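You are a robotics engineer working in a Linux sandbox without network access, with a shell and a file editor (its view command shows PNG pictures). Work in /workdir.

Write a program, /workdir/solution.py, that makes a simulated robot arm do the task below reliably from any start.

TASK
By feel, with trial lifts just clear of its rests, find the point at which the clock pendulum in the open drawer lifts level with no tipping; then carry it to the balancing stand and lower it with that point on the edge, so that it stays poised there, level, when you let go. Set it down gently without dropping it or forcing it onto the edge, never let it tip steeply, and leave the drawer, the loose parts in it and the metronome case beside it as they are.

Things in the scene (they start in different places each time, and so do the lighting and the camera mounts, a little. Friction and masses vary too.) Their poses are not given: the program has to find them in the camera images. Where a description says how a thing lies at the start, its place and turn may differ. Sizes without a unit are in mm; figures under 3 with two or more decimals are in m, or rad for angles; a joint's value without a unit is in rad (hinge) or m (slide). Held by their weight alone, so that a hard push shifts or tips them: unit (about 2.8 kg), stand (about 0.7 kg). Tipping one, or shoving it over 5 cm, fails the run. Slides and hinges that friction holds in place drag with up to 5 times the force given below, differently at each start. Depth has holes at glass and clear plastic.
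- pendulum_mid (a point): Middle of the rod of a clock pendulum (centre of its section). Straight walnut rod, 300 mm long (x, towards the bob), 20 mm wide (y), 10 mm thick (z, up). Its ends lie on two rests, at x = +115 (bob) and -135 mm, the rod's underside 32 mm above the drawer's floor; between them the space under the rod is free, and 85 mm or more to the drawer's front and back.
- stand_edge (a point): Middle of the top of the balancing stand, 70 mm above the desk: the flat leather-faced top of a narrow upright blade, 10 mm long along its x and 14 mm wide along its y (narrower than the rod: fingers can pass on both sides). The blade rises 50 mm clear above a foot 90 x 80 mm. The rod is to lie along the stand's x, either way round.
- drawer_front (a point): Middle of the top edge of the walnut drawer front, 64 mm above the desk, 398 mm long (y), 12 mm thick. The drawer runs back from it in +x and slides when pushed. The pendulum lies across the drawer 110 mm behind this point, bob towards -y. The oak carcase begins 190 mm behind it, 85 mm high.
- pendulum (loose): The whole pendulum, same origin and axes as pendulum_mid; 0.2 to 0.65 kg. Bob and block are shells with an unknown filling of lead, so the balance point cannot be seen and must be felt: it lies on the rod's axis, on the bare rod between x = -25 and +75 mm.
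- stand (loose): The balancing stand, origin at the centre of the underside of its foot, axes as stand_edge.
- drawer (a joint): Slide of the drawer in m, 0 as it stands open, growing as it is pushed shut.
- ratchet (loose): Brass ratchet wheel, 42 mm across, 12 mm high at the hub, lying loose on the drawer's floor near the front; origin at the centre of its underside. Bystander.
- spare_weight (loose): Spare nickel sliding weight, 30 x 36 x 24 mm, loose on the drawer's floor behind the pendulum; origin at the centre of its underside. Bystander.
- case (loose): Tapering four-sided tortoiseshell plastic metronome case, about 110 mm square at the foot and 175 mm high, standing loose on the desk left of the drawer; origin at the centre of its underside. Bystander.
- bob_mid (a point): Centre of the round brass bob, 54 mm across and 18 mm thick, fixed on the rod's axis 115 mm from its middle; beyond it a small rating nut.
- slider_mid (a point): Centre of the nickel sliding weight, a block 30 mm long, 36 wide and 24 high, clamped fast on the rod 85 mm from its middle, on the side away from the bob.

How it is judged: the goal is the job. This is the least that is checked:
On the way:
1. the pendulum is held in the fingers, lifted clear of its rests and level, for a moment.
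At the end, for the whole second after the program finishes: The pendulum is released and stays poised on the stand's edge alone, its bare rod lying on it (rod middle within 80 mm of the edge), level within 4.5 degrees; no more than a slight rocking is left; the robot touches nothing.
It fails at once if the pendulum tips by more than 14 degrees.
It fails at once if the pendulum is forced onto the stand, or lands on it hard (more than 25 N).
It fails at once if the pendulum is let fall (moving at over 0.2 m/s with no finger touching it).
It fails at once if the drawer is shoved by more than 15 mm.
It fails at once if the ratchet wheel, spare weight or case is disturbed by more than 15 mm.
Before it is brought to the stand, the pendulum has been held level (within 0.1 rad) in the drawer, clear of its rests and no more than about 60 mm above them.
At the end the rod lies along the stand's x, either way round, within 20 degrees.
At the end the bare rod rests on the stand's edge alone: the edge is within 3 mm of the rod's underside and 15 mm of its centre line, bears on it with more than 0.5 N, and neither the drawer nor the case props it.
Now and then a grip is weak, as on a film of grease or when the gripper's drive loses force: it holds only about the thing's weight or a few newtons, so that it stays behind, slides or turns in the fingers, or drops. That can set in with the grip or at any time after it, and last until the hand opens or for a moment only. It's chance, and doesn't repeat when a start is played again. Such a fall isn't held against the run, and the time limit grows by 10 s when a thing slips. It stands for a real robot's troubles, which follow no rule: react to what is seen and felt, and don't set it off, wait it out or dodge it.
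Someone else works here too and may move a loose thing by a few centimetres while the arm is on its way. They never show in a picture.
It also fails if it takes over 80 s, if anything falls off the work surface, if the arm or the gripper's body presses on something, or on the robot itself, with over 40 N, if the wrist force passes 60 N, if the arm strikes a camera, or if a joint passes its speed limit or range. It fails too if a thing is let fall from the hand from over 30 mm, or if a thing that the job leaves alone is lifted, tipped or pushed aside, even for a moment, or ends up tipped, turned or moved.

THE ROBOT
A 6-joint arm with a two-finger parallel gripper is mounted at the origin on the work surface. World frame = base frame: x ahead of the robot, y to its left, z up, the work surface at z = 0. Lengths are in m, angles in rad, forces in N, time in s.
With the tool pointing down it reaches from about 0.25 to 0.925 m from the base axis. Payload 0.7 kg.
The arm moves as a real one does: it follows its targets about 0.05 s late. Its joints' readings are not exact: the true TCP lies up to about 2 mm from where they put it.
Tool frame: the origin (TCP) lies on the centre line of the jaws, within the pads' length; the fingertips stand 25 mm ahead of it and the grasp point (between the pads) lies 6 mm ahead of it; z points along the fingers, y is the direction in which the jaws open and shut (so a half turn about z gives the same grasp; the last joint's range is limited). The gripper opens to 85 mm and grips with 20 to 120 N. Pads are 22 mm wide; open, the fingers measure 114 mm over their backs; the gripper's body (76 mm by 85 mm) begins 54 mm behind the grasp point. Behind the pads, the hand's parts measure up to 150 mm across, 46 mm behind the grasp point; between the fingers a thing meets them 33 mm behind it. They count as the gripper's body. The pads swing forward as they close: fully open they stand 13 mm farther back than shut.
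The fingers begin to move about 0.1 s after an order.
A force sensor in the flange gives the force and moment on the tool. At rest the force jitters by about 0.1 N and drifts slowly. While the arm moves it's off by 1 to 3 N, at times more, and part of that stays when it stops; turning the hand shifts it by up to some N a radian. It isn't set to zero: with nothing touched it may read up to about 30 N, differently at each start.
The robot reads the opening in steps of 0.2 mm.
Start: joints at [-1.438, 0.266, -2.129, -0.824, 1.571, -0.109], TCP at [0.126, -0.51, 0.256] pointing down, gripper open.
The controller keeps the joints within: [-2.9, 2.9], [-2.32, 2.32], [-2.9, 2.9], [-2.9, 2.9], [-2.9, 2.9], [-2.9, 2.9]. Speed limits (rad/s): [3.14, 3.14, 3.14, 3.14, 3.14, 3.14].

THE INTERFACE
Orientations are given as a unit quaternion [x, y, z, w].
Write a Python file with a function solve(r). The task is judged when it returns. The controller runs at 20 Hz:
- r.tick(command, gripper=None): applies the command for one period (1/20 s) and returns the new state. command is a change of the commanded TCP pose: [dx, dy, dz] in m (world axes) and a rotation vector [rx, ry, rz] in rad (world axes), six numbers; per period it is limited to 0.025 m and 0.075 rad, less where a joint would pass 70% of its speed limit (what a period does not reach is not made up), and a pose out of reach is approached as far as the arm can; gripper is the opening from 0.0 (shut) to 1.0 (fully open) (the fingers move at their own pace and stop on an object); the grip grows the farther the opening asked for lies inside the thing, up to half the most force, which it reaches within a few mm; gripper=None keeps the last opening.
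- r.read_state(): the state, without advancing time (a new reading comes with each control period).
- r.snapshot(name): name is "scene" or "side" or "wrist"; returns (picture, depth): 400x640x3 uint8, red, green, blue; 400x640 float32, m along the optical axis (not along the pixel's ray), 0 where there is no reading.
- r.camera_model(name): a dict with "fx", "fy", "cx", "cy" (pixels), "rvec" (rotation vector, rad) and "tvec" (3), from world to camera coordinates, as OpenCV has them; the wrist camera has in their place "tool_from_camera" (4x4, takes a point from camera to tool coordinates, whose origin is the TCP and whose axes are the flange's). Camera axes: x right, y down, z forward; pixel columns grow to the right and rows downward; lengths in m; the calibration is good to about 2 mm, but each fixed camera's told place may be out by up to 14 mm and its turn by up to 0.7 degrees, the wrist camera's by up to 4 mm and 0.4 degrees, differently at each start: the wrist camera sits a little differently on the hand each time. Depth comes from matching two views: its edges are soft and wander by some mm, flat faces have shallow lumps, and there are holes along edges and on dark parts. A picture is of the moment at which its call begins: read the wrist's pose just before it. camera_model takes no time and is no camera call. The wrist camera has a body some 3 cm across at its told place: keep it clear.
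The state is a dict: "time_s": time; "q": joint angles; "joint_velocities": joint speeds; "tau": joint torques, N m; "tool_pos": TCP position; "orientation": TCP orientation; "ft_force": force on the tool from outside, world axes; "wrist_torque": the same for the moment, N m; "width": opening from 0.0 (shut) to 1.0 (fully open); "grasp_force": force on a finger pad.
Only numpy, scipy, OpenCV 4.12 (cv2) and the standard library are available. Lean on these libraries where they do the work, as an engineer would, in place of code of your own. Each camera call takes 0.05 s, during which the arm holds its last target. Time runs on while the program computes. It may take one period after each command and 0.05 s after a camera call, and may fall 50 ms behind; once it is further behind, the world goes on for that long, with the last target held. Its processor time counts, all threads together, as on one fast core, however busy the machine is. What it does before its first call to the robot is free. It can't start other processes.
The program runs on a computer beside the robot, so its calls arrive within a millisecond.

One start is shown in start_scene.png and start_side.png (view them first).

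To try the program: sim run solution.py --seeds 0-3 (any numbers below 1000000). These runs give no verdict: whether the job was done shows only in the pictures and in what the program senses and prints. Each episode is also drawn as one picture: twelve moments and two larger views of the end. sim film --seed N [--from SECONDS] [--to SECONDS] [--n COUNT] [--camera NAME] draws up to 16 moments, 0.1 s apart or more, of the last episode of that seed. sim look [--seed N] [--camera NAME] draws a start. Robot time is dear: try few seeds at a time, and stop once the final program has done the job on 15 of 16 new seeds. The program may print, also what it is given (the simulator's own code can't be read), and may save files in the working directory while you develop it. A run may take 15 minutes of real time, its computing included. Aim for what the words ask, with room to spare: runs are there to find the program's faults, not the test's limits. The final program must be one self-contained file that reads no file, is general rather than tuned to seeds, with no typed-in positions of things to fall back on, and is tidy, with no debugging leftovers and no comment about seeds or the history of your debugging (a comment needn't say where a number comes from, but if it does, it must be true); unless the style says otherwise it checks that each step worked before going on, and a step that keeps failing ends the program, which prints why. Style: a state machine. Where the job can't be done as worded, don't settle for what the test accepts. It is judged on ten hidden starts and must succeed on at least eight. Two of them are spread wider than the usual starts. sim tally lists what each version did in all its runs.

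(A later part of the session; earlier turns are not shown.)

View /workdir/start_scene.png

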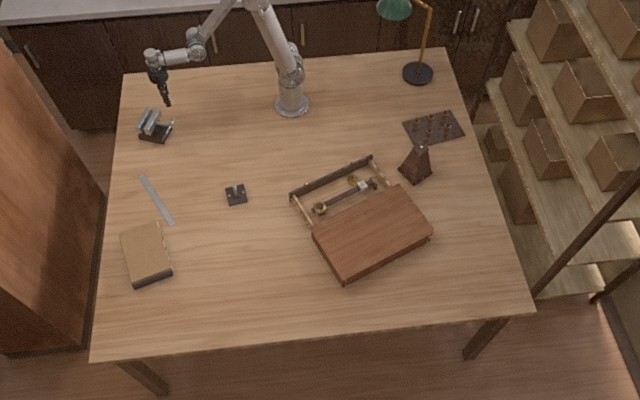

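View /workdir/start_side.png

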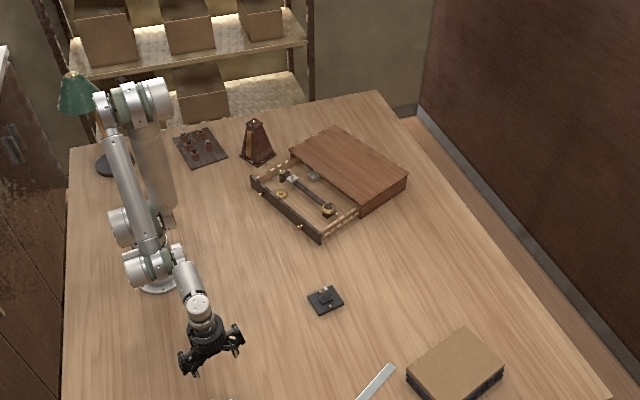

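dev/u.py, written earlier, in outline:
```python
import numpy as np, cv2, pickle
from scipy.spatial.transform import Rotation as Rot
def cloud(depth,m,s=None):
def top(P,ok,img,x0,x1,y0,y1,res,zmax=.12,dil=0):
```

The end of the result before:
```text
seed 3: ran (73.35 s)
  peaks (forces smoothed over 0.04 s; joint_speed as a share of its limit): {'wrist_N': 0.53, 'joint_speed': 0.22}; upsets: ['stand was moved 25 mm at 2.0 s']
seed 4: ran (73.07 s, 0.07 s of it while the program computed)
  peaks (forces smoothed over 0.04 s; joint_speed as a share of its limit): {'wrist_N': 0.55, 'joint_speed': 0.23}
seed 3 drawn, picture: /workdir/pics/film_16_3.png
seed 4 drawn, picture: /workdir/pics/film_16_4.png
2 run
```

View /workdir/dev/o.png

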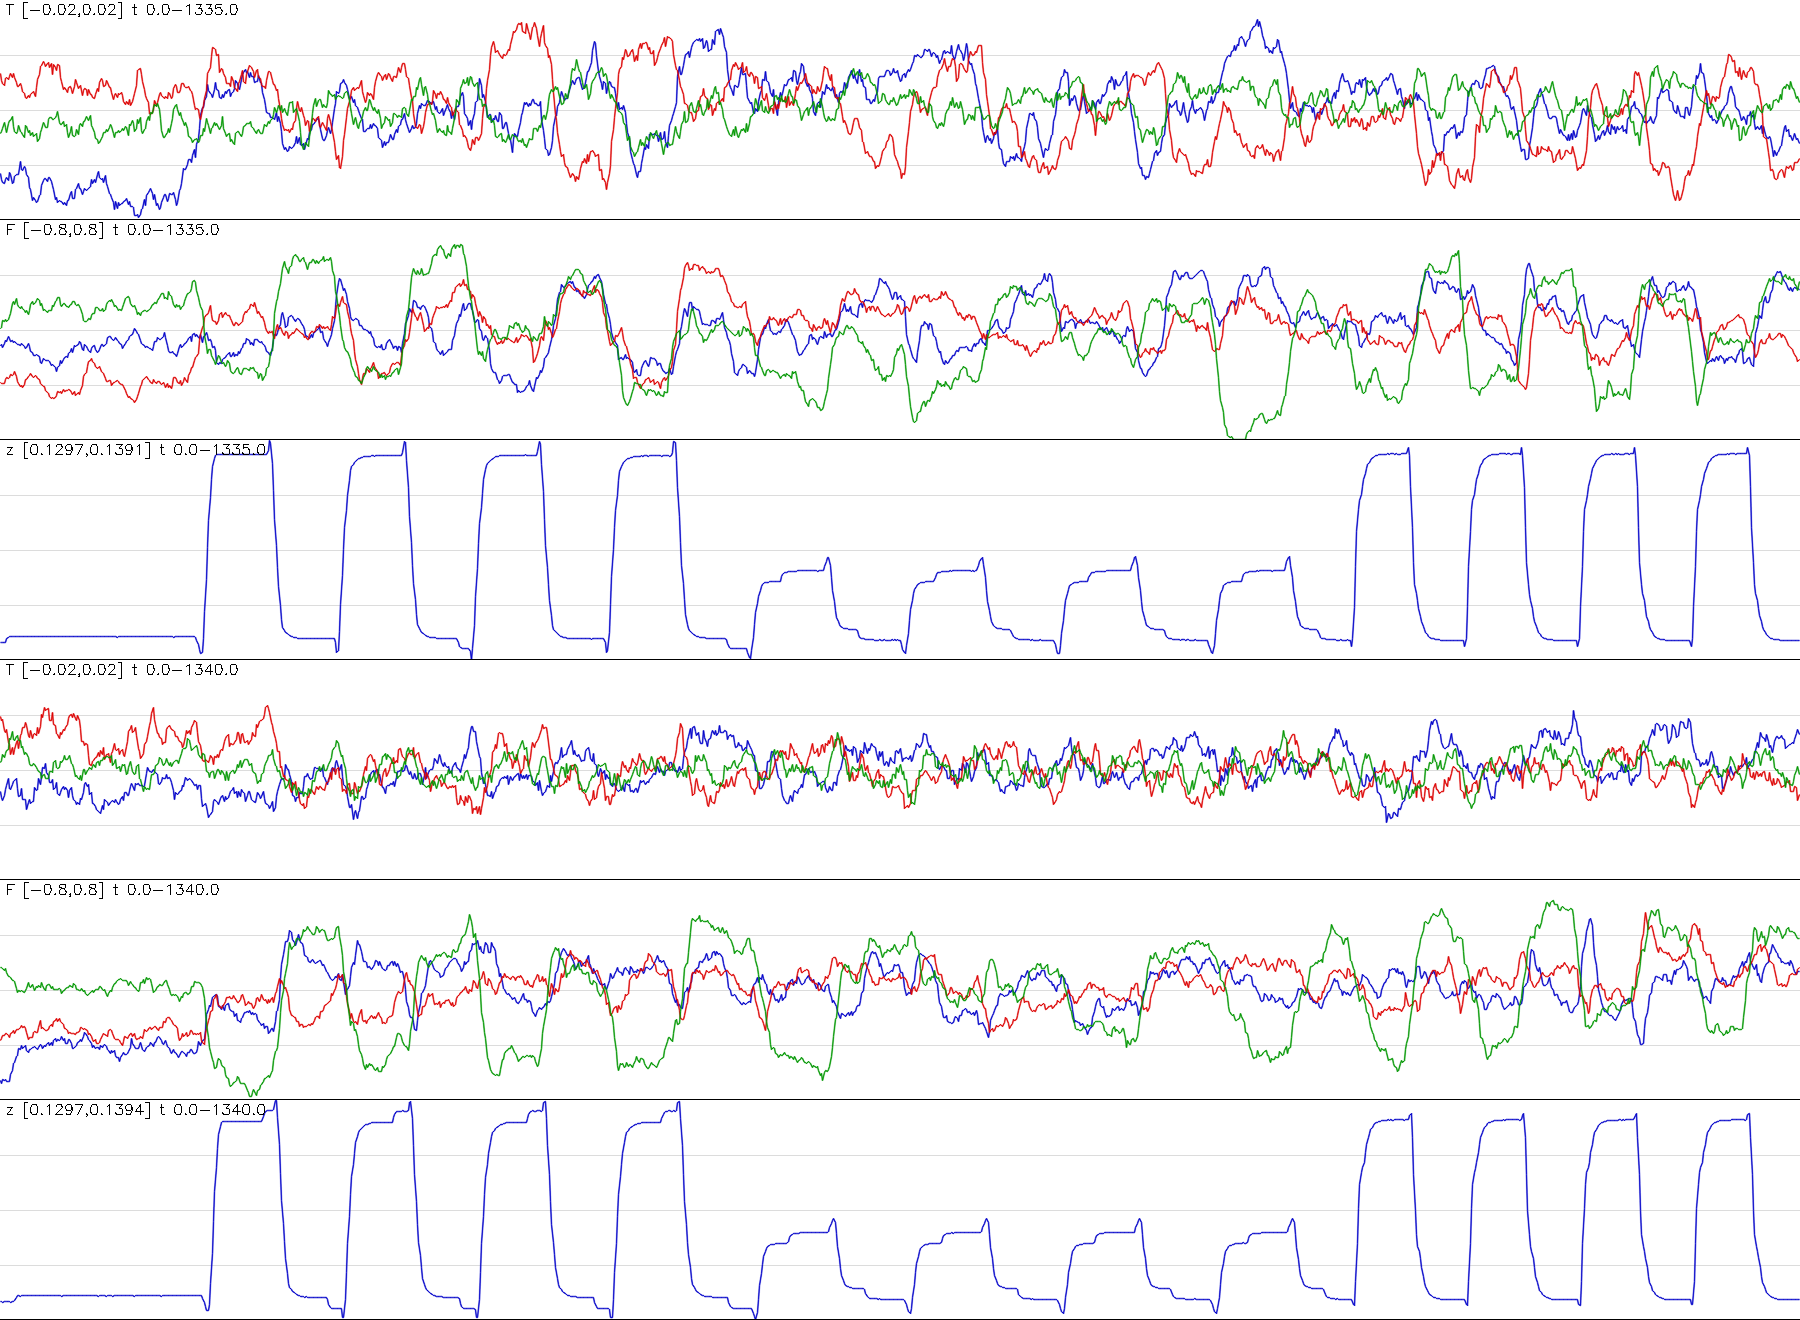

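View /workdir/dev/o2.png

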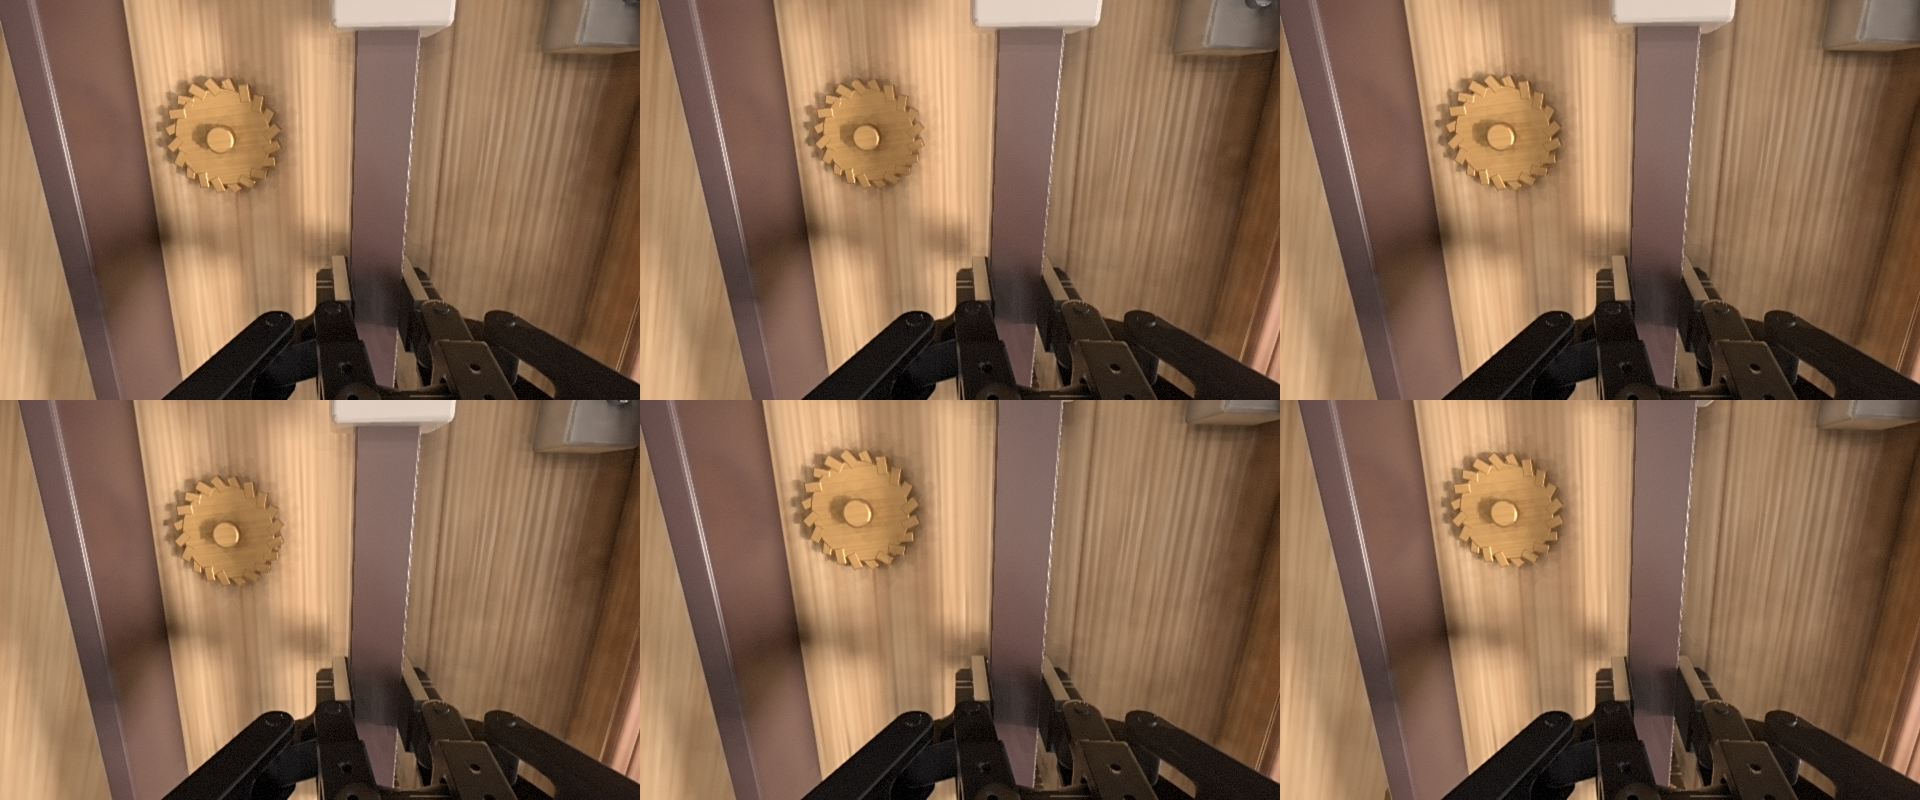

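```bash
cd /workdir/dev; cat > v6.py <<'E'
from u import *
import itertools
np.set_printoptions(precision=4,suppress=True,linewidth=200)
for i in range(2):
    shots,log,m,mid,yaw=pickle.load(open(f'n{i}.pkl','rb'))
    seg=[(k,list(g)) for k,g in itertools.groupby(log,lambda s:s['tag']) if k in('up','base')]
    F=np.array([np.mean([s['ft_force'] for s in g],0) for k,g in seg]);T=np.array([np.mean([s['wrist_torque'] for s in g],0) for k,g in seg])
    dF=np.diff(F,axis=0);dT=np.diff(T,axis=0)
    A=np.linalg.lstsq(dF,dT,rcond=None)[0];print(A.T,dT.std(0),(dT-dF@A).std(0),dF.std(0))
    L=[s for s in log if s['time_s']>5];F=np.array([s['ft_force'] for s in L]);T=np.array([s['wrist_torque'] for s in L])
    print('tick',np.linalg.lstsq(np.diff(F,axis=0),np.diff(T,axis=0),rcond=None)[0].T)
    t=np.array([s['wrist_torque'] for s in log if s['tag']=='long'])[40:];t-=t.mean(0);print('ac',[round((t[k:]*t[:len(t)-k]).mean()/t.var(),2) for k in range(8)])
for j in range(3):
  shots,log,m,mid,yaw=pickle.load(open(f'l{j}.pkl','rb'))
  for tag,s,(im,dp) in shots[1:]:
    P=cloud(dp,m,s);R=Rot.from_quat(s['orientation']).as_matrix();q=((P-s['tool_pos'])@R)[dp>0]
    k=(q[:,0]>.02)&(q[:,0]<.065)&(abs(q[:,1])<.02)&(abs(q[:,2])<.01);q=q[k];yc=np.median(q[:,1]);q=q[abs(q[:,1]-yc)<.006]
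    print(j,tag,round(yc,4),np.linalg.lstsq(np.c_[q[:,:2],np.ones(len(q))],q[:,2],rcond=None)[0],R[:,2],s['grasp_force'])
ex=np.array([np.cos(yaw),np.sin(yaw),0]);ey=np.cross([0,0,1],ex);B=np.c_[ex,ey,[0,0,1]]
b=[s for s in log if s['tag']=='base'][:50];F0=np.mean([s['ft_force'] for s in b],0);T0=np.mean([s['wrist_torque'] for s in b],0)
for s in log:
    if 9.5<s['time_s']<12.6 or 14.4<s['time_s']<16.3: print(round(s['time_s'],2),s['tag'],round(s['tool_pos'][2],4),((s['ft_force']-F0)@B).round(2),((s['wrist_torque']-T0)@B).round(3),round(s['width'],3),round(s['grasp_force'],1))
E
python3 v6.py
```

```text
[[ 0.0001  0.0304 -0.0101]
 [-0.0291 -0.0008 -0.0036]
 [ 0.0122  0.0028 -0.0003]] [0.0087 0.0113 0.0046] [0.0015 0.0019 0.0015] [0.3265 0.2985 0.6415]
tick [[-0.0004  0.0043 -0.0003]
 [-0.0029 -0.0011  0.0004]
 [ 0.0007  0.0003 -0.0013]]
ac [np.float64(1.0), np.float64(0.0), np.float64(0.05), np.float64(-0.0), np.float64(0.03), np.float64(0.02), np.float64(0.04), np.float64(-0.13)]
[[-0.0034  0.0133  0.0067]
 [-0.0076  0.0031 -0.0033]
 [-0.0063  0.0035  0.0001]] [0.0058 0.0039 0.0017] [0.0018 0.0021 0.0013] [0.1629 0.1388 0.74  ]
tick [[-0.      0.0026  0.0008]
 [-0.0034 -0.0017 -0.0041]
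 [-0.0008  0.0005 -0.001 ]]
ac [np.float64(1.0), np.float64(0.01), np.float64(0.03), np.float64(0.05), np.float64(0.09), np.float64(0.06), np.float64(0.03), np.float64(-0.11)]
0 g 0.002 [ 0.0002 -0.0003  0.0002] [ 0.0001  0.0015 -1.    ] 60.65551042556763
0 up 0.002 [-0.0021 -0.0053  0.0002] [ 0.0001  0.0012 -1.    ] 59.626808166503906
0 g 0.0019 [0.0004 0.0004 0.0006] [ 0.0008  0.0013 -1.    ] 60.33743977546692
0 up 0.0019 [ 0.0021 -0.0002  0.0005] [-0.0003  0.0013 -1.    ] 59.797829389572144
0 g 0.0018 [ 0.0007 -0.0041  0.0003] [ 0.      0.0014 -1.    ] 60.66141128540039
0 up 0.0019 [0.0009 0.0016 0.0003] [-0.0005  0.0013 -1.    ] 59.54578757286072
0 g 0.0017 [0.0017 0.0046 0.0011] [ 0.0041  0.0018 -1.    ] 60.53150296211243
0 up 0.0018 [0.0008 0.0081 0.0012] [ 0.0001  0.0012 -1.    ] 59.716166853904724
0 g 0.0018 [ 0.0021 -0.0026  0.0004] [-0.0002  0.0014 -1.    ] 59.75312948226929
0 up 0.0017 [ 0.0016 -0.0023  0.0004] [-0.0001  0.0014 -1.    ] 58.64951848983765
1 g 0.0007 [-0.0021 -0.0044  0.0023] [ 0.0005  0.0014 -1.    ] 60.529972314834595
1 up 0.0009 [ 0.0032 -0.0148  0.0024] [ 0.0001  0.001  -1.    ] 59.387192130088806
1 g 0.001 [-0.0226 -0.0117 -0.0001] [ 0.0011  0.0007 -1.    ] 59.291308522224426
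1 up 0.0014 [-0.0252 -0.0074  0.0028] [ 0.0006  0.0011 -1.    ] 62.419363260269165
1 g 0.0014 [-0.0215 -0.0101 -0.0003] [ 0.0012  0.001  -1.    ] 59.41239774227142
1 up 0.0013 [-0.0235 -0.0164 -0.0001] [ 0.001  0.001 -1.   ] 58.62080454826355
1 g 0.0014 [-0.0242 -0.0062 -0.0004] [ 0.0007  0.0013 -1.    ] 59.64932084083557
1 up 0.0014 [-0.022  -0.0156 -0.0004] [ 0.0009  0.0013 -1.    ] 58.708582520484924
1 g 0.0015 [-0.023  -0.0158 -0.0001] [ 0.0012  0.0011 -1.    ] 59.65106427669525
1 up 0.0014 [-0.0227 -0.0097 -0.0001] [ 0.0008  0.001  -1.    ] 58.77655327320099
2 g -0.0023 [0.0028 0.0095 0.0007] [ 0.0002  0.0015 -1.    ] 60.31869113445282
2 up -0.0022 [-0.0608  0.0076  0.0023] [-0.0011  0.0012 -1.    ] 58.66895377635956
2 g -0.0023 [ 0.0016 -0.004   0.001 ] [-0.0003  0.0011 -1.    ] 60.04472315311432
2 up -0.0022 [-0.0021  0.0025  0.0011] [-0.001  0.001 -1.   ] 58.91754984855652
2 g -0.0022 [-0.0002  0.0033  0.0009] [ 0.0001  0.0015 -1.    ] 31.444469690322876
2 up -0.002 [0.0019 0.0002 0.0084] [-0.0011  0.0011 -1.    ] 30.799999237060547
2 g -0.0022 [0.0012 0.0098 0.0006] [-0.0007  0.0013 -1.    ] 59.73059892654419
2 up -0.0022 [0.0004 0.0032 0.0006] [-0.0003  0.0011 -1.    ] 58.747040033340454
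2 g -0.0022 [ 0.0016 -0.0006  0.001 ] [-0.      0.0014 -1.    ] 60.5082643032074
2 up -0.0022 [ 0.0011 -0.0011  0.001 ] [-0.001   0.0012 -1.    ] 59.4538414478302
9.55 base 0.0572 [ 0.04 -0.1  -0.04] [0.002 0.003 0.001] 0.499 0.0
9.6 close 0.0572 [-0.07 -0.11  0.11] [-0.006 -0.001 -0.002] 0.499 0.0
9.65 close 0.0572 [-0.07 -0.02 -0.  ] [-0.007 -0.004  0.001] 0.499 0.0
9.7 close 0.0572 [ 0.04  0.08 -0.01] [ 0.003 -0.003  0.005] 0.432 0.0
9.75 close 0.0572 [-0.07  0.01  0.18] [-0.006 -0.006 -0.005] 0.344 0.0
9.8 close 0.0573 [-0.7  -2.9   2.97] [-0.249  0.043  0.01 ] 0.256 0.0
9.85 close 0.0573 [ 0.1  -0.64 -1.36] [-0.197 -0.009 -0.009] 0.22 59.7
9.9 close 0.0574 [-0.05  2.69  6.62] [ 0.421  0.004 -0.008] 0.22 60.6
9.95 close 0.0574 [0.02 2.36 2.79] [ 0.295  0.005 -0.004] 0.22 60.1
10.0 close 0.0574 [-0.02  2.23  3.72] [ 0.326  0.006 -0.007] 0.22 60.3
10.05 close 0.0574 [0.12 2.33 4.9 ] [ 0.382  0.002 -0.015] 0.22 60.4
10.1 close 0.0574 [0.03 2.25 2.95] [ 0.293  0.005 -0.008] 0.22 60.2
10.15 close 0.0574 [-0.07  2.31  4.54] [ 0.374 -0.002 -0.009] 0.22 60.4
10.2 close 0.0574 [-0.35  2.13  4.03] [ 0.32   0.013 -0.014] 0.22 60.3
10.25 close 0.0574 [-0.32  2.21  3.75] [ 0.315  0.021 -0.012] 0.22 60.3
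10.3 close 0.0574 [-0.17  2.32  4.27] [ 0.348  0.004 -0.022] 0.22 60.3
10.35 close 0.0574 [-0.25  2.46  3.86] [ 0.328  0.009 -0.012] 0.22 60.3
10.45 move 0.0574 [-0.02  2.09  4.16] [ 0.35   0.003 -0.022] 0.22 60.3
10.5 move 0.0574 [-0.2   2.31  3.95] [ 0.325  0.    -0.019] 0.22 60.3
10.55 move 0.0574 [-0.19  1.97  4.14] [ 0.347  0.005 -0.01 ] 0.22 60.3
10.6 move 0.0574 [-0.38  1.82  3.38] [ 0.302  0.004 -0.011] 0.22 60.3
10.65 move 0.0576 [-0.1  -1.45 -0.55] [-0.225 -0.011 -0.009] 0.22 59.7
10.7 move 0.0577 [-0.38 -0.68 -4.18] [-0.17   0.031 -0.061] 0.22 59.3
10.75 move 0.0579 [-0.05 -0.84 -6.27] [-0.137 -0.017 -0.114] 0.22 59.1
10.8 move 0.0585 [ 0.06 -0.02 -6.35] [-0.073 -0.017 -0.091] 0.22 58.9
10.85 move 0.0595 [ 0.53 -0.15 -5.9 ] [-0.073 -0.029 -0.079] 0.22 58.7
10.9 move 0.0607 [-0.04 -0.12 -5.55] [ 0.005 -0.011 -0.009] 0.22 58.7
10.95 move 0.0619 [ 0.12 -0.04 -5.77] [ 0.003 -0.009 -0.006] 0.22 58.7
11.0 move 0.0629 [-0.55  0.35 -6.03] [-0.001 -0.022 -0.01 ] 0.22 58.7
11.05 move 0.0638 [ 0.13  0.32 -5.87] [ 0.004 -0.003 -0.001] 0.22 58.7
11.1 move 0.0644 [-0.04  0.26 -5.99] [-0.003 -0.014  0.005] 0.22 58.7
11.15 move 0.0649 [-0.27  0.16 -6.5 ] [ 0.01  -0.008 -0.003] 0.22 58.7
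11.2 move 0.0652 [-0.24  0.16 -6.04] [ 0.001 -0.011 -0.012] 0.22 58.7
11.25  0.0653 [-0.27  0.31 -6.1 ] [ 0.014 -0.    -0.007] 0.22 58.7
11.3  0.0653 [-0.24  0.4  -6.49] [-0.003 -0.007  0.02 ] 0.22 58.7
11.35  0.0653 [-0.44  0.13 -6.52] [ 0.001 -0.003  0.008] 0.22 58.7
11.4  0.0653 [-0.34  0.24 -6.09] [-0.002 -0.007 -0.029] 0.22 58.7
11.45  0.0653 [-0.38  0.21 -6.32] [0.003 0.006 0.022] 0.22 58.7
11.5  0.0653 [-0.32  0.26 -6.34] [-0.003 -0.006 -0.02 ] 0.22 58.7
11.55  0.0653 [-0.3   0.07 -6.23] [-0.002 -0.009  0.018] 0.22 58.7
11.6  0.0653 [-0.23  0.24 -6.18] [0.004 0.    0.012] 0.22 58.7
11.65 up 0.0653 [-0.36  0.21 -6.36] [ 0.001 -0.004 -0.007] 0.22 58.7
11.7 up 0.0653 [-0.52  0.44 -6.25] [0.015 0.002 0.019] 0.22 58.7
11.75 up 0.0653 [-0.19  0.11 -6.22] [-0.006 -0.003 -0.018] 0.22 58.7
11.8 up 0.0653 [-0.49  0.39 -6.36] [-0.002  0.003  0.024] 0.22 58.7
11.85 up 0.0653 [-0.51  0.28 -6.2 ] [-0.    -0.006  0.004] 0.22 58.7
11.9 up 0.0653 [-0.2   0.31 -6.28] [0.    0.005 0.009] 0.22 58.7
11.95 up 0.0653 [-0.43  0.51 -6.3 ] [-0.003 -0.009  0.018] 0.22 58.7
12.0 up 0.0653 [-0.79  0.23 -6.48] [-0.002 -0.006 -0.016] 0.22 58.7
12.05 up 0.0653 [-0.46  0.46 -6.3 ] [0.007 0.002 0.025] 0.22 58.7
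12.1 up 0.0653 [-0.33  0.27 -6.46] [-0.009 -0.003 -0.006] 0.22 58.7
12.15 up 0.0653 [-0.32  0.38 -6.47] [ 0.008 -0.011 -0.003] 0.22 58.7
12.2 up 0.0653 [-0.29  0.18 -6.63] [ 0.002 -0.002  0.012] 0.22 58.7
12.25 up 0.0653 [-0.39  0.07 -6.29] [-0.001 -0.004 -0.01 ] 0.22 58.7
12.3 up 0.0653 [-0.13  0.23 -6.21] [ 0.008 -0.009  0.034] 0.22 58.7
12.35 up 0.0653 [-0.63  0.23 -6.23] [-0.008 -0.019 -0.009] 0.22 58.7
12.4 up 0.0653 [-0.62  0.35 -6.19] [ 0.011 -0.019 -0.014] 0.22 58.7
12.45 up 0.0653 [-0.59  0.26 -6.09] [-0.005 -0.005  0.011] 0.22 58.7
12.5 up 0.0653 [-0.31  0.17 -6.34] [-0.004  0.001 -0.017] 0.22 58.7
12.55 up 0.0653 [-0.41  0.33 -6.2 ] [-0.002  0.003  0.012] 0.22 58.7
14.45 move 0.0654 [ 0.15  1.16 -6.51] [ 0.062 -0.015  0.002] 0.22 58.7
14.5 move 0.0655 [ 0.4   0.51 -6.12] [ 0.022 -0.017 -0.004] 0.22 58.7
14.55 move 0.0649 [ 0.31  0.61 -4.75] [ 0.058  0.027 -0.011] 0.22 58.8
14.6 move 0.0638 [ 0.33 -0.29 -4.98] [-0.009  0.02   0.006] 0.22 58.6
14.65 move 0.0625 [-0.19  0.16 -4.57] [-0.025  0.016  0.011] 0.22 58.6
14.7 move 0.0612 [-0.07 -0.43 -4.79] [-0.036  0.02   0.031] 0.22 58.6
14.75 move 0.0602 [-0.33  2.65  0.04] [ 0.397  0.003 -0.019] 0.217 59.2
14.8 move 0.0601 [-0.04  2.39  3.59] [ 0.403  0.021 -0.016] 0.217 59.6
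14.85 move 0.06 [0.29 2.58 5.17] [ 0.432  0.015 -0.007] 0.217 59.7
14.9 move 0.0598 [0.27 2.98 5.83] [ 0.452  0.032 -0.012] 0.22 59.9
14.95 move 0.0595 [0.14 3.34 5.96] [ 0.452  0.011 -0.016] 0.22 59.9
15.0 open 0.0594 [0.04 3.25 6.27] [ 0.442 -0.002 -0.018] 0.22 60.0
15.05 open 0.0594 [0.53 3.93 7.11] [ 0.565 -0.012 -0.015] 0.22 60.0
15.1 open 0.0592 [-0.55 -0.01  0.4 ] [-0.041 -0.016  0.008] 0.287 0.0
15.15 open 0.0588 [-0.5   0.75 -0.3 ] [0.007 0.014 0.012] 0.375 0.0
15.2 open 0.0585 [-0.47  0.48 -0.52] [0.014 0.013 0.005] 0.461 0.0
15.25 open 0.0583 [-0.03  0.31 -0.7 ] [ 0.005  0.01  -0.012] 0.499 0.0
15.3 open 0.0582 [ 0.07  0.61 -0.65] [0.007 0.008 0.006] 0.499 0.0
15.35 open 0.0582 [-0.17  0.2  -0.28] [-0.     0.     0.001] 0.499 0.0
15.4 open 0.0582 [-0.17  0.08 -0.44] [0.021 0.004 0.01 ] 0.499 0.0
15.45 open 0.0581 [-0.45  0.31 -0.41] [ 0.006  0.013 -0.001] 0.499 0.0
15.5 open 0.0581 [-0.33  0.29 -0.56] [0.    0.006 0.004] 0.499 0.0
15.55 open 0.0581 [-0.24  0.39 -0.4 ] [0.005 0.009 0.004] 0.499 0.0
15.6 open 0.058 [-0.35  0.57 -0.56] [0.005 0.022 0.003] 0.499 0.0
15.65 open 0.058 [-0.27  0.43 -0.62] [ 0.01   0.02  -0.009] 0.499 0.0
15.7 move 0.0579 [-0.53  0.53 -0.65] [0.01  0.008 0.001] 0.499 0.0
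15.75 move 0.0579 [ 0.05  0.62 -0.63] [0.005 0.011 0.011] 0.499 0.0
15.8 move 0.0579 [-0.17  0.31 -0.69] [0.012 0.01  0.011] 0.499 0.0
15.85 move 0.0579 [-0.04  0.39 -0.25] [0.004 0.001 0.011] 0.499 0.0
15.9 move 0.0579 [ 0.02  0.46 -0.62] [0.001 0.004 0.015] 0.499 0.0
15.95 move 0.0579 [-0.21  0.58 -0.42] [0.013 0.013 0.018] 0.499 0.0
16.0 move 0.0578 [-0.37  0.68 -0.45] [0.008 0.008 0.003] 0.499 0.0
16.05 move 0.0578 [-0.02  0.65 -0.41] [0.009 0.008 0.002] 0.499 0.0
16.1  0.0578 [-0.23  0.57 -0.19] [0.002 0.006 0.012] 0.499 0.0
16.15  0.0578 [-0.11  0.35 -0.29] [0.007 0.004 0.006] 0.499 0.0
16.2  0.0578 [-0.03  0.91 -0.37] [0.016 0.004 0.01 ] 0.499 0.0
16.25  0.0578 [-0.17  0.71 -0.36] [0.013 0.007 0.019] 0.499 0.0
```

```bash
cd /workdir/dev; cat > v7.py <<'E'
from u import *
import itertools
np.set_printoptions(precision=4,suppress=True,linewidth=200)
def sk(F): return np.stack([np.cross(e,F) for e in np.eye(3)],-1)
S=[]
for f in ['w0','w1','w2','n0','n1','l0','l1','l2']:
    log=pickle.load(open(f+'.pkl','rb'))[1]
    if f[0]=='l': log=[s for s in log if s['grasp_force']==0 and s['width']>.45]
    R=Rot.from_quat([s['orientation'] for s in log]).inv()
    F=R.apply([s['ft_force'] for s in log]);T=R.apply([s['wrist_torque'] for s in log])
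    still=np.array([abs(s['joint_velocities']).max()<.02 for s in log])
    for nm,k in(('still',still),('all',still|True)):
        A=sk(F[k]).reshape(-1,3);r=np.linalg.lstsq(A,T[k].ravel(),rcond=None)[0];res=T-np.cross(r,F)
        A2=np.c_[A,np.tile(np.eye(3),(k.sum(),1))];r2=np.linalg.lstsq(A2,T[k].ravel(),rcond=None)[0]
        print(f,nm,k.sum(),r,res[k].std(0),res[k].mean(0),'|',r2,F.mean(0).round(1),F.std(0).round(1))
    from scipy.ndimage import uniform_filter1d as uf
    S.append((f,uf(res,15,0),(-.02,.02)))
plot(S)
E
python3 v7.py
```

View /workdir/dev/o.png

```text
w0 still 26 [ 0.0025 -0.0092  0.0345] [0.0054 0.0069 0.0065] [ 0.0001  0.0001 -0.001 ] | [ 0.0023 -0.0098  0.0345  0.0106 -0.0028 -0.0008] [-1.5 -4.  18. ] [2.4 3.8 0.9]
w0 all 195 [ 0.0024 -0.0089  0.0335] [0.0223 0.0189 0.0086] [-0.0003  0.0003 -0.0003] | [ 0.0031 -0.0075  0.0335 -0.0267  0.0131  0.0003] [-1.5 -4.  18. ] [2.4 3.8 0.9]
w1 still 28 [-0.0017  0.0151 -0.0095] [0.0087 0.0071 0.0071] [0.0004 0.0005 0.0012] | [-0.0004  0.0145 -0.0094  0.0107  0.0208  0.0006] [-0.7  1.6 15.4] [2.1 1.6 0.9]
w1 all 193 [-0.0019  0.0152 -0.0071] [0.0188 0.0128 0.01  ] [0.0009 0.0005 0.0024] | [-0.003   0.0116 -0.0069  0.0564 -0.0162  0.0066] [-0.7  1.6 15.4] [2.1 1.6 0.9]
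w2 still 25 [0.0156 0.005  0.0043] [0.0041 0.0063 0.0056] [0.0009 0.0022 0.001 ] | [0.0161 0.0052 0.0043 0.     0.0046 0.0008] [1.  1.7 4.6] [3.8 3.9 0.9]
w2 all 197 [0.0149 0.0043 0.0045] [0.0127 0.017  0.011 ] [-0.0004 -0.0015  0.0009] | [ 0.0142  0.004   0.0046  0.0007 -0.0046  0.0019] [1.  1.7 4.6] [3.8 3.9 0.9]
n0 still 1202 [-0.0096  0.0073  0.03  ] [0.0074 0.0074 0.0062] [ 0.0002  0.0018 -0.0009] | [-0.0083  0.0044  0.0276  0.0285  0.0065  0.0086] [-0.4 -6.5  3.8] [1.3 2.9 0.4]
n0 all 1433 [-0.0096  0.0066  0.0304] [0.0094 0.0093 0.0064] [ 0.0002  0.0018 -0.0007] | [-0.009   0.0055  0.0304  0.0047  0.0042  0.0039] [-0.4 -6.5  3.8] [1.3 2.9 0.4]
n1 still 1224 [0.0081 0.0015 0.0125] [0.0063 0.0062 0.0057] [-0.0002  0.0019 -0.    ] | [ 0.0066  0.0013  0.0105 -0.0071  0.0021  0.0049] [ 0.   3.1 -0.3] [0.6 1.1 0.4]
n1 all 1440 [0.008  0.0021 0.0124] [0.0069 0.0073 0.0059] [-0.0006  0.002   0.0001] | [ 0.0075  0.0023  0.0113 -0.0039  0.0022  0.0017] [ 0.   3.1 -0.3] [0.6 1.1 0.4]
l0 still 443 [ 0.0026 -0.0094  0.0332] [0.0071 0.0075 0.0062] [-0.      0.      0.0003] | [ 0.0036 -0.0073  0.033  -0.0361  0.0175 -0.0034] [-1.2  0.9 17.8] [1.6 2.8 0.4]
l0 all 565 [ 0.0025 -0.0093  0.0331] [0.0111 0.0126 0.0068] [-0.0001  0.      0.0005] | [ 0.0031 -0.0079  0.0331 -0.025   0.01   -0.0017] [-1.2  0.9 17.8] [1.6 2.8 0.4]
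l1 still 437 [-0.0018  0.0153 -0.0073] [0.0066 0.0062 0.0062] [ 0.0001  0.     -0.0004] | [-0.0023  0.0127 -0.0075  0.0396 -0.0083  0.0064] [-2.5 -0.8 15.1] [1.5 1.1 0.4]
l1 all 558 [-0.002   0.0152 -0.0063] [0.0094 0.0085 0.0072] [0.0003 0.0001 0.    ] | [-0.0032  0.0124 -0.0065  0.042  -0.0184  0.0059] [-2.5 -0.8 15.1] [1.5 1.1 0.4]
l2 still 443 [0.0157 0.0048 0.0049] [0.0058 0.0064 0.0064] [ 0.0005  0.0008 -0.0009] | [ 0.0111  0.0029  0.0043  0.0115 -0.0204 -0.0178] [-1.6 -3.7  4.3] [2.8 2.6 0.5]
l2 all 571 [0.0153 0.0043 0.0053] [0.0071 0.0099 0.0081] [ 0.0004  0.0005 -0.0014] | [ 0.0145  0.0038  0.0052  0.0028 -0.0031 -0.0037] [-1.6 -3.7  4.3] [2.8 2.6 0.5]
```

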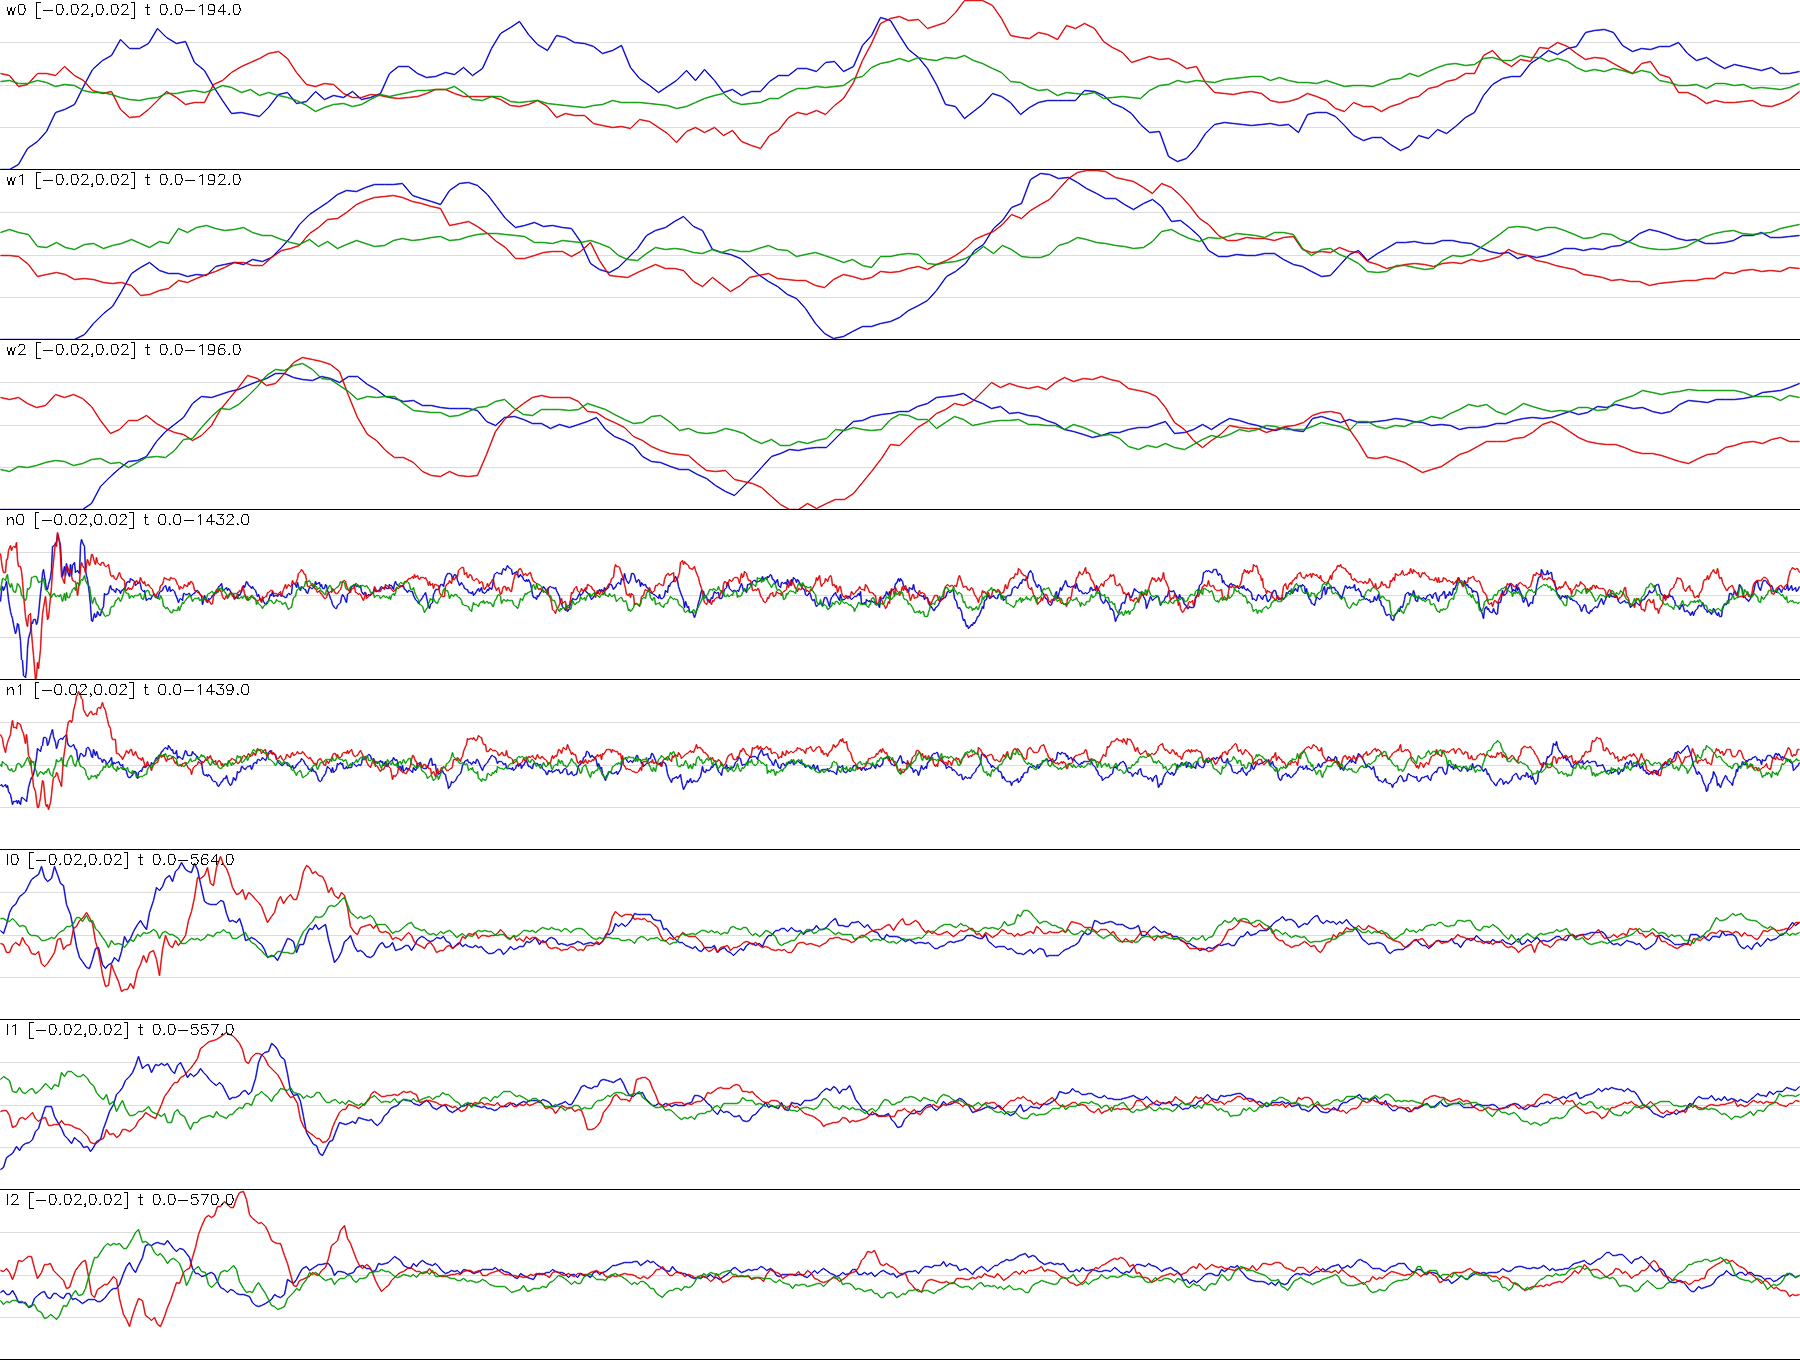

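```bash
cd /workdir/dev; cat > v8.py <<'E'
from u import *
rows=[]
for i in range(3):
    shots,log,m,mid,an,st=pickle.load(open(f'w{i}.pkl','rb'))
    tag,s,(im,dp)=shots[4];P=cloud(dp,m,s);ok=(dp>0)&(P[...,2]<.1)
    c,s_=np.cos(an),np.sin(an);Q=(P-[*mid,0])@np.array([[c,-s_,0],[s_,c,0],[0,0,1]])
    Q[...,2]-=.035
    hv,C=top(Q,ok,im,-.045,.045,-.2,.2,.0009,.04);rows.append(cv2.resize(np.hstack([hv,C]),None,fx=2,fy=2,interpolation=0))
    rows.append(cv2.resize(im[80:240,50:640,::-1],(rows[-1].shape[1],480),interpolation=2)) if i==0 else 0
cv2.imwrite('o.png',np.vstack(rows))
E
python3 v8.py; cd ..; sim film --seed 2 --from 10 --to 17 --n 4 --camera side
```

View /workdir/dev/o.png

View /workdir/pics/film_14_2.png

```text
picture: /workdir/pics/part_0_2.png
```

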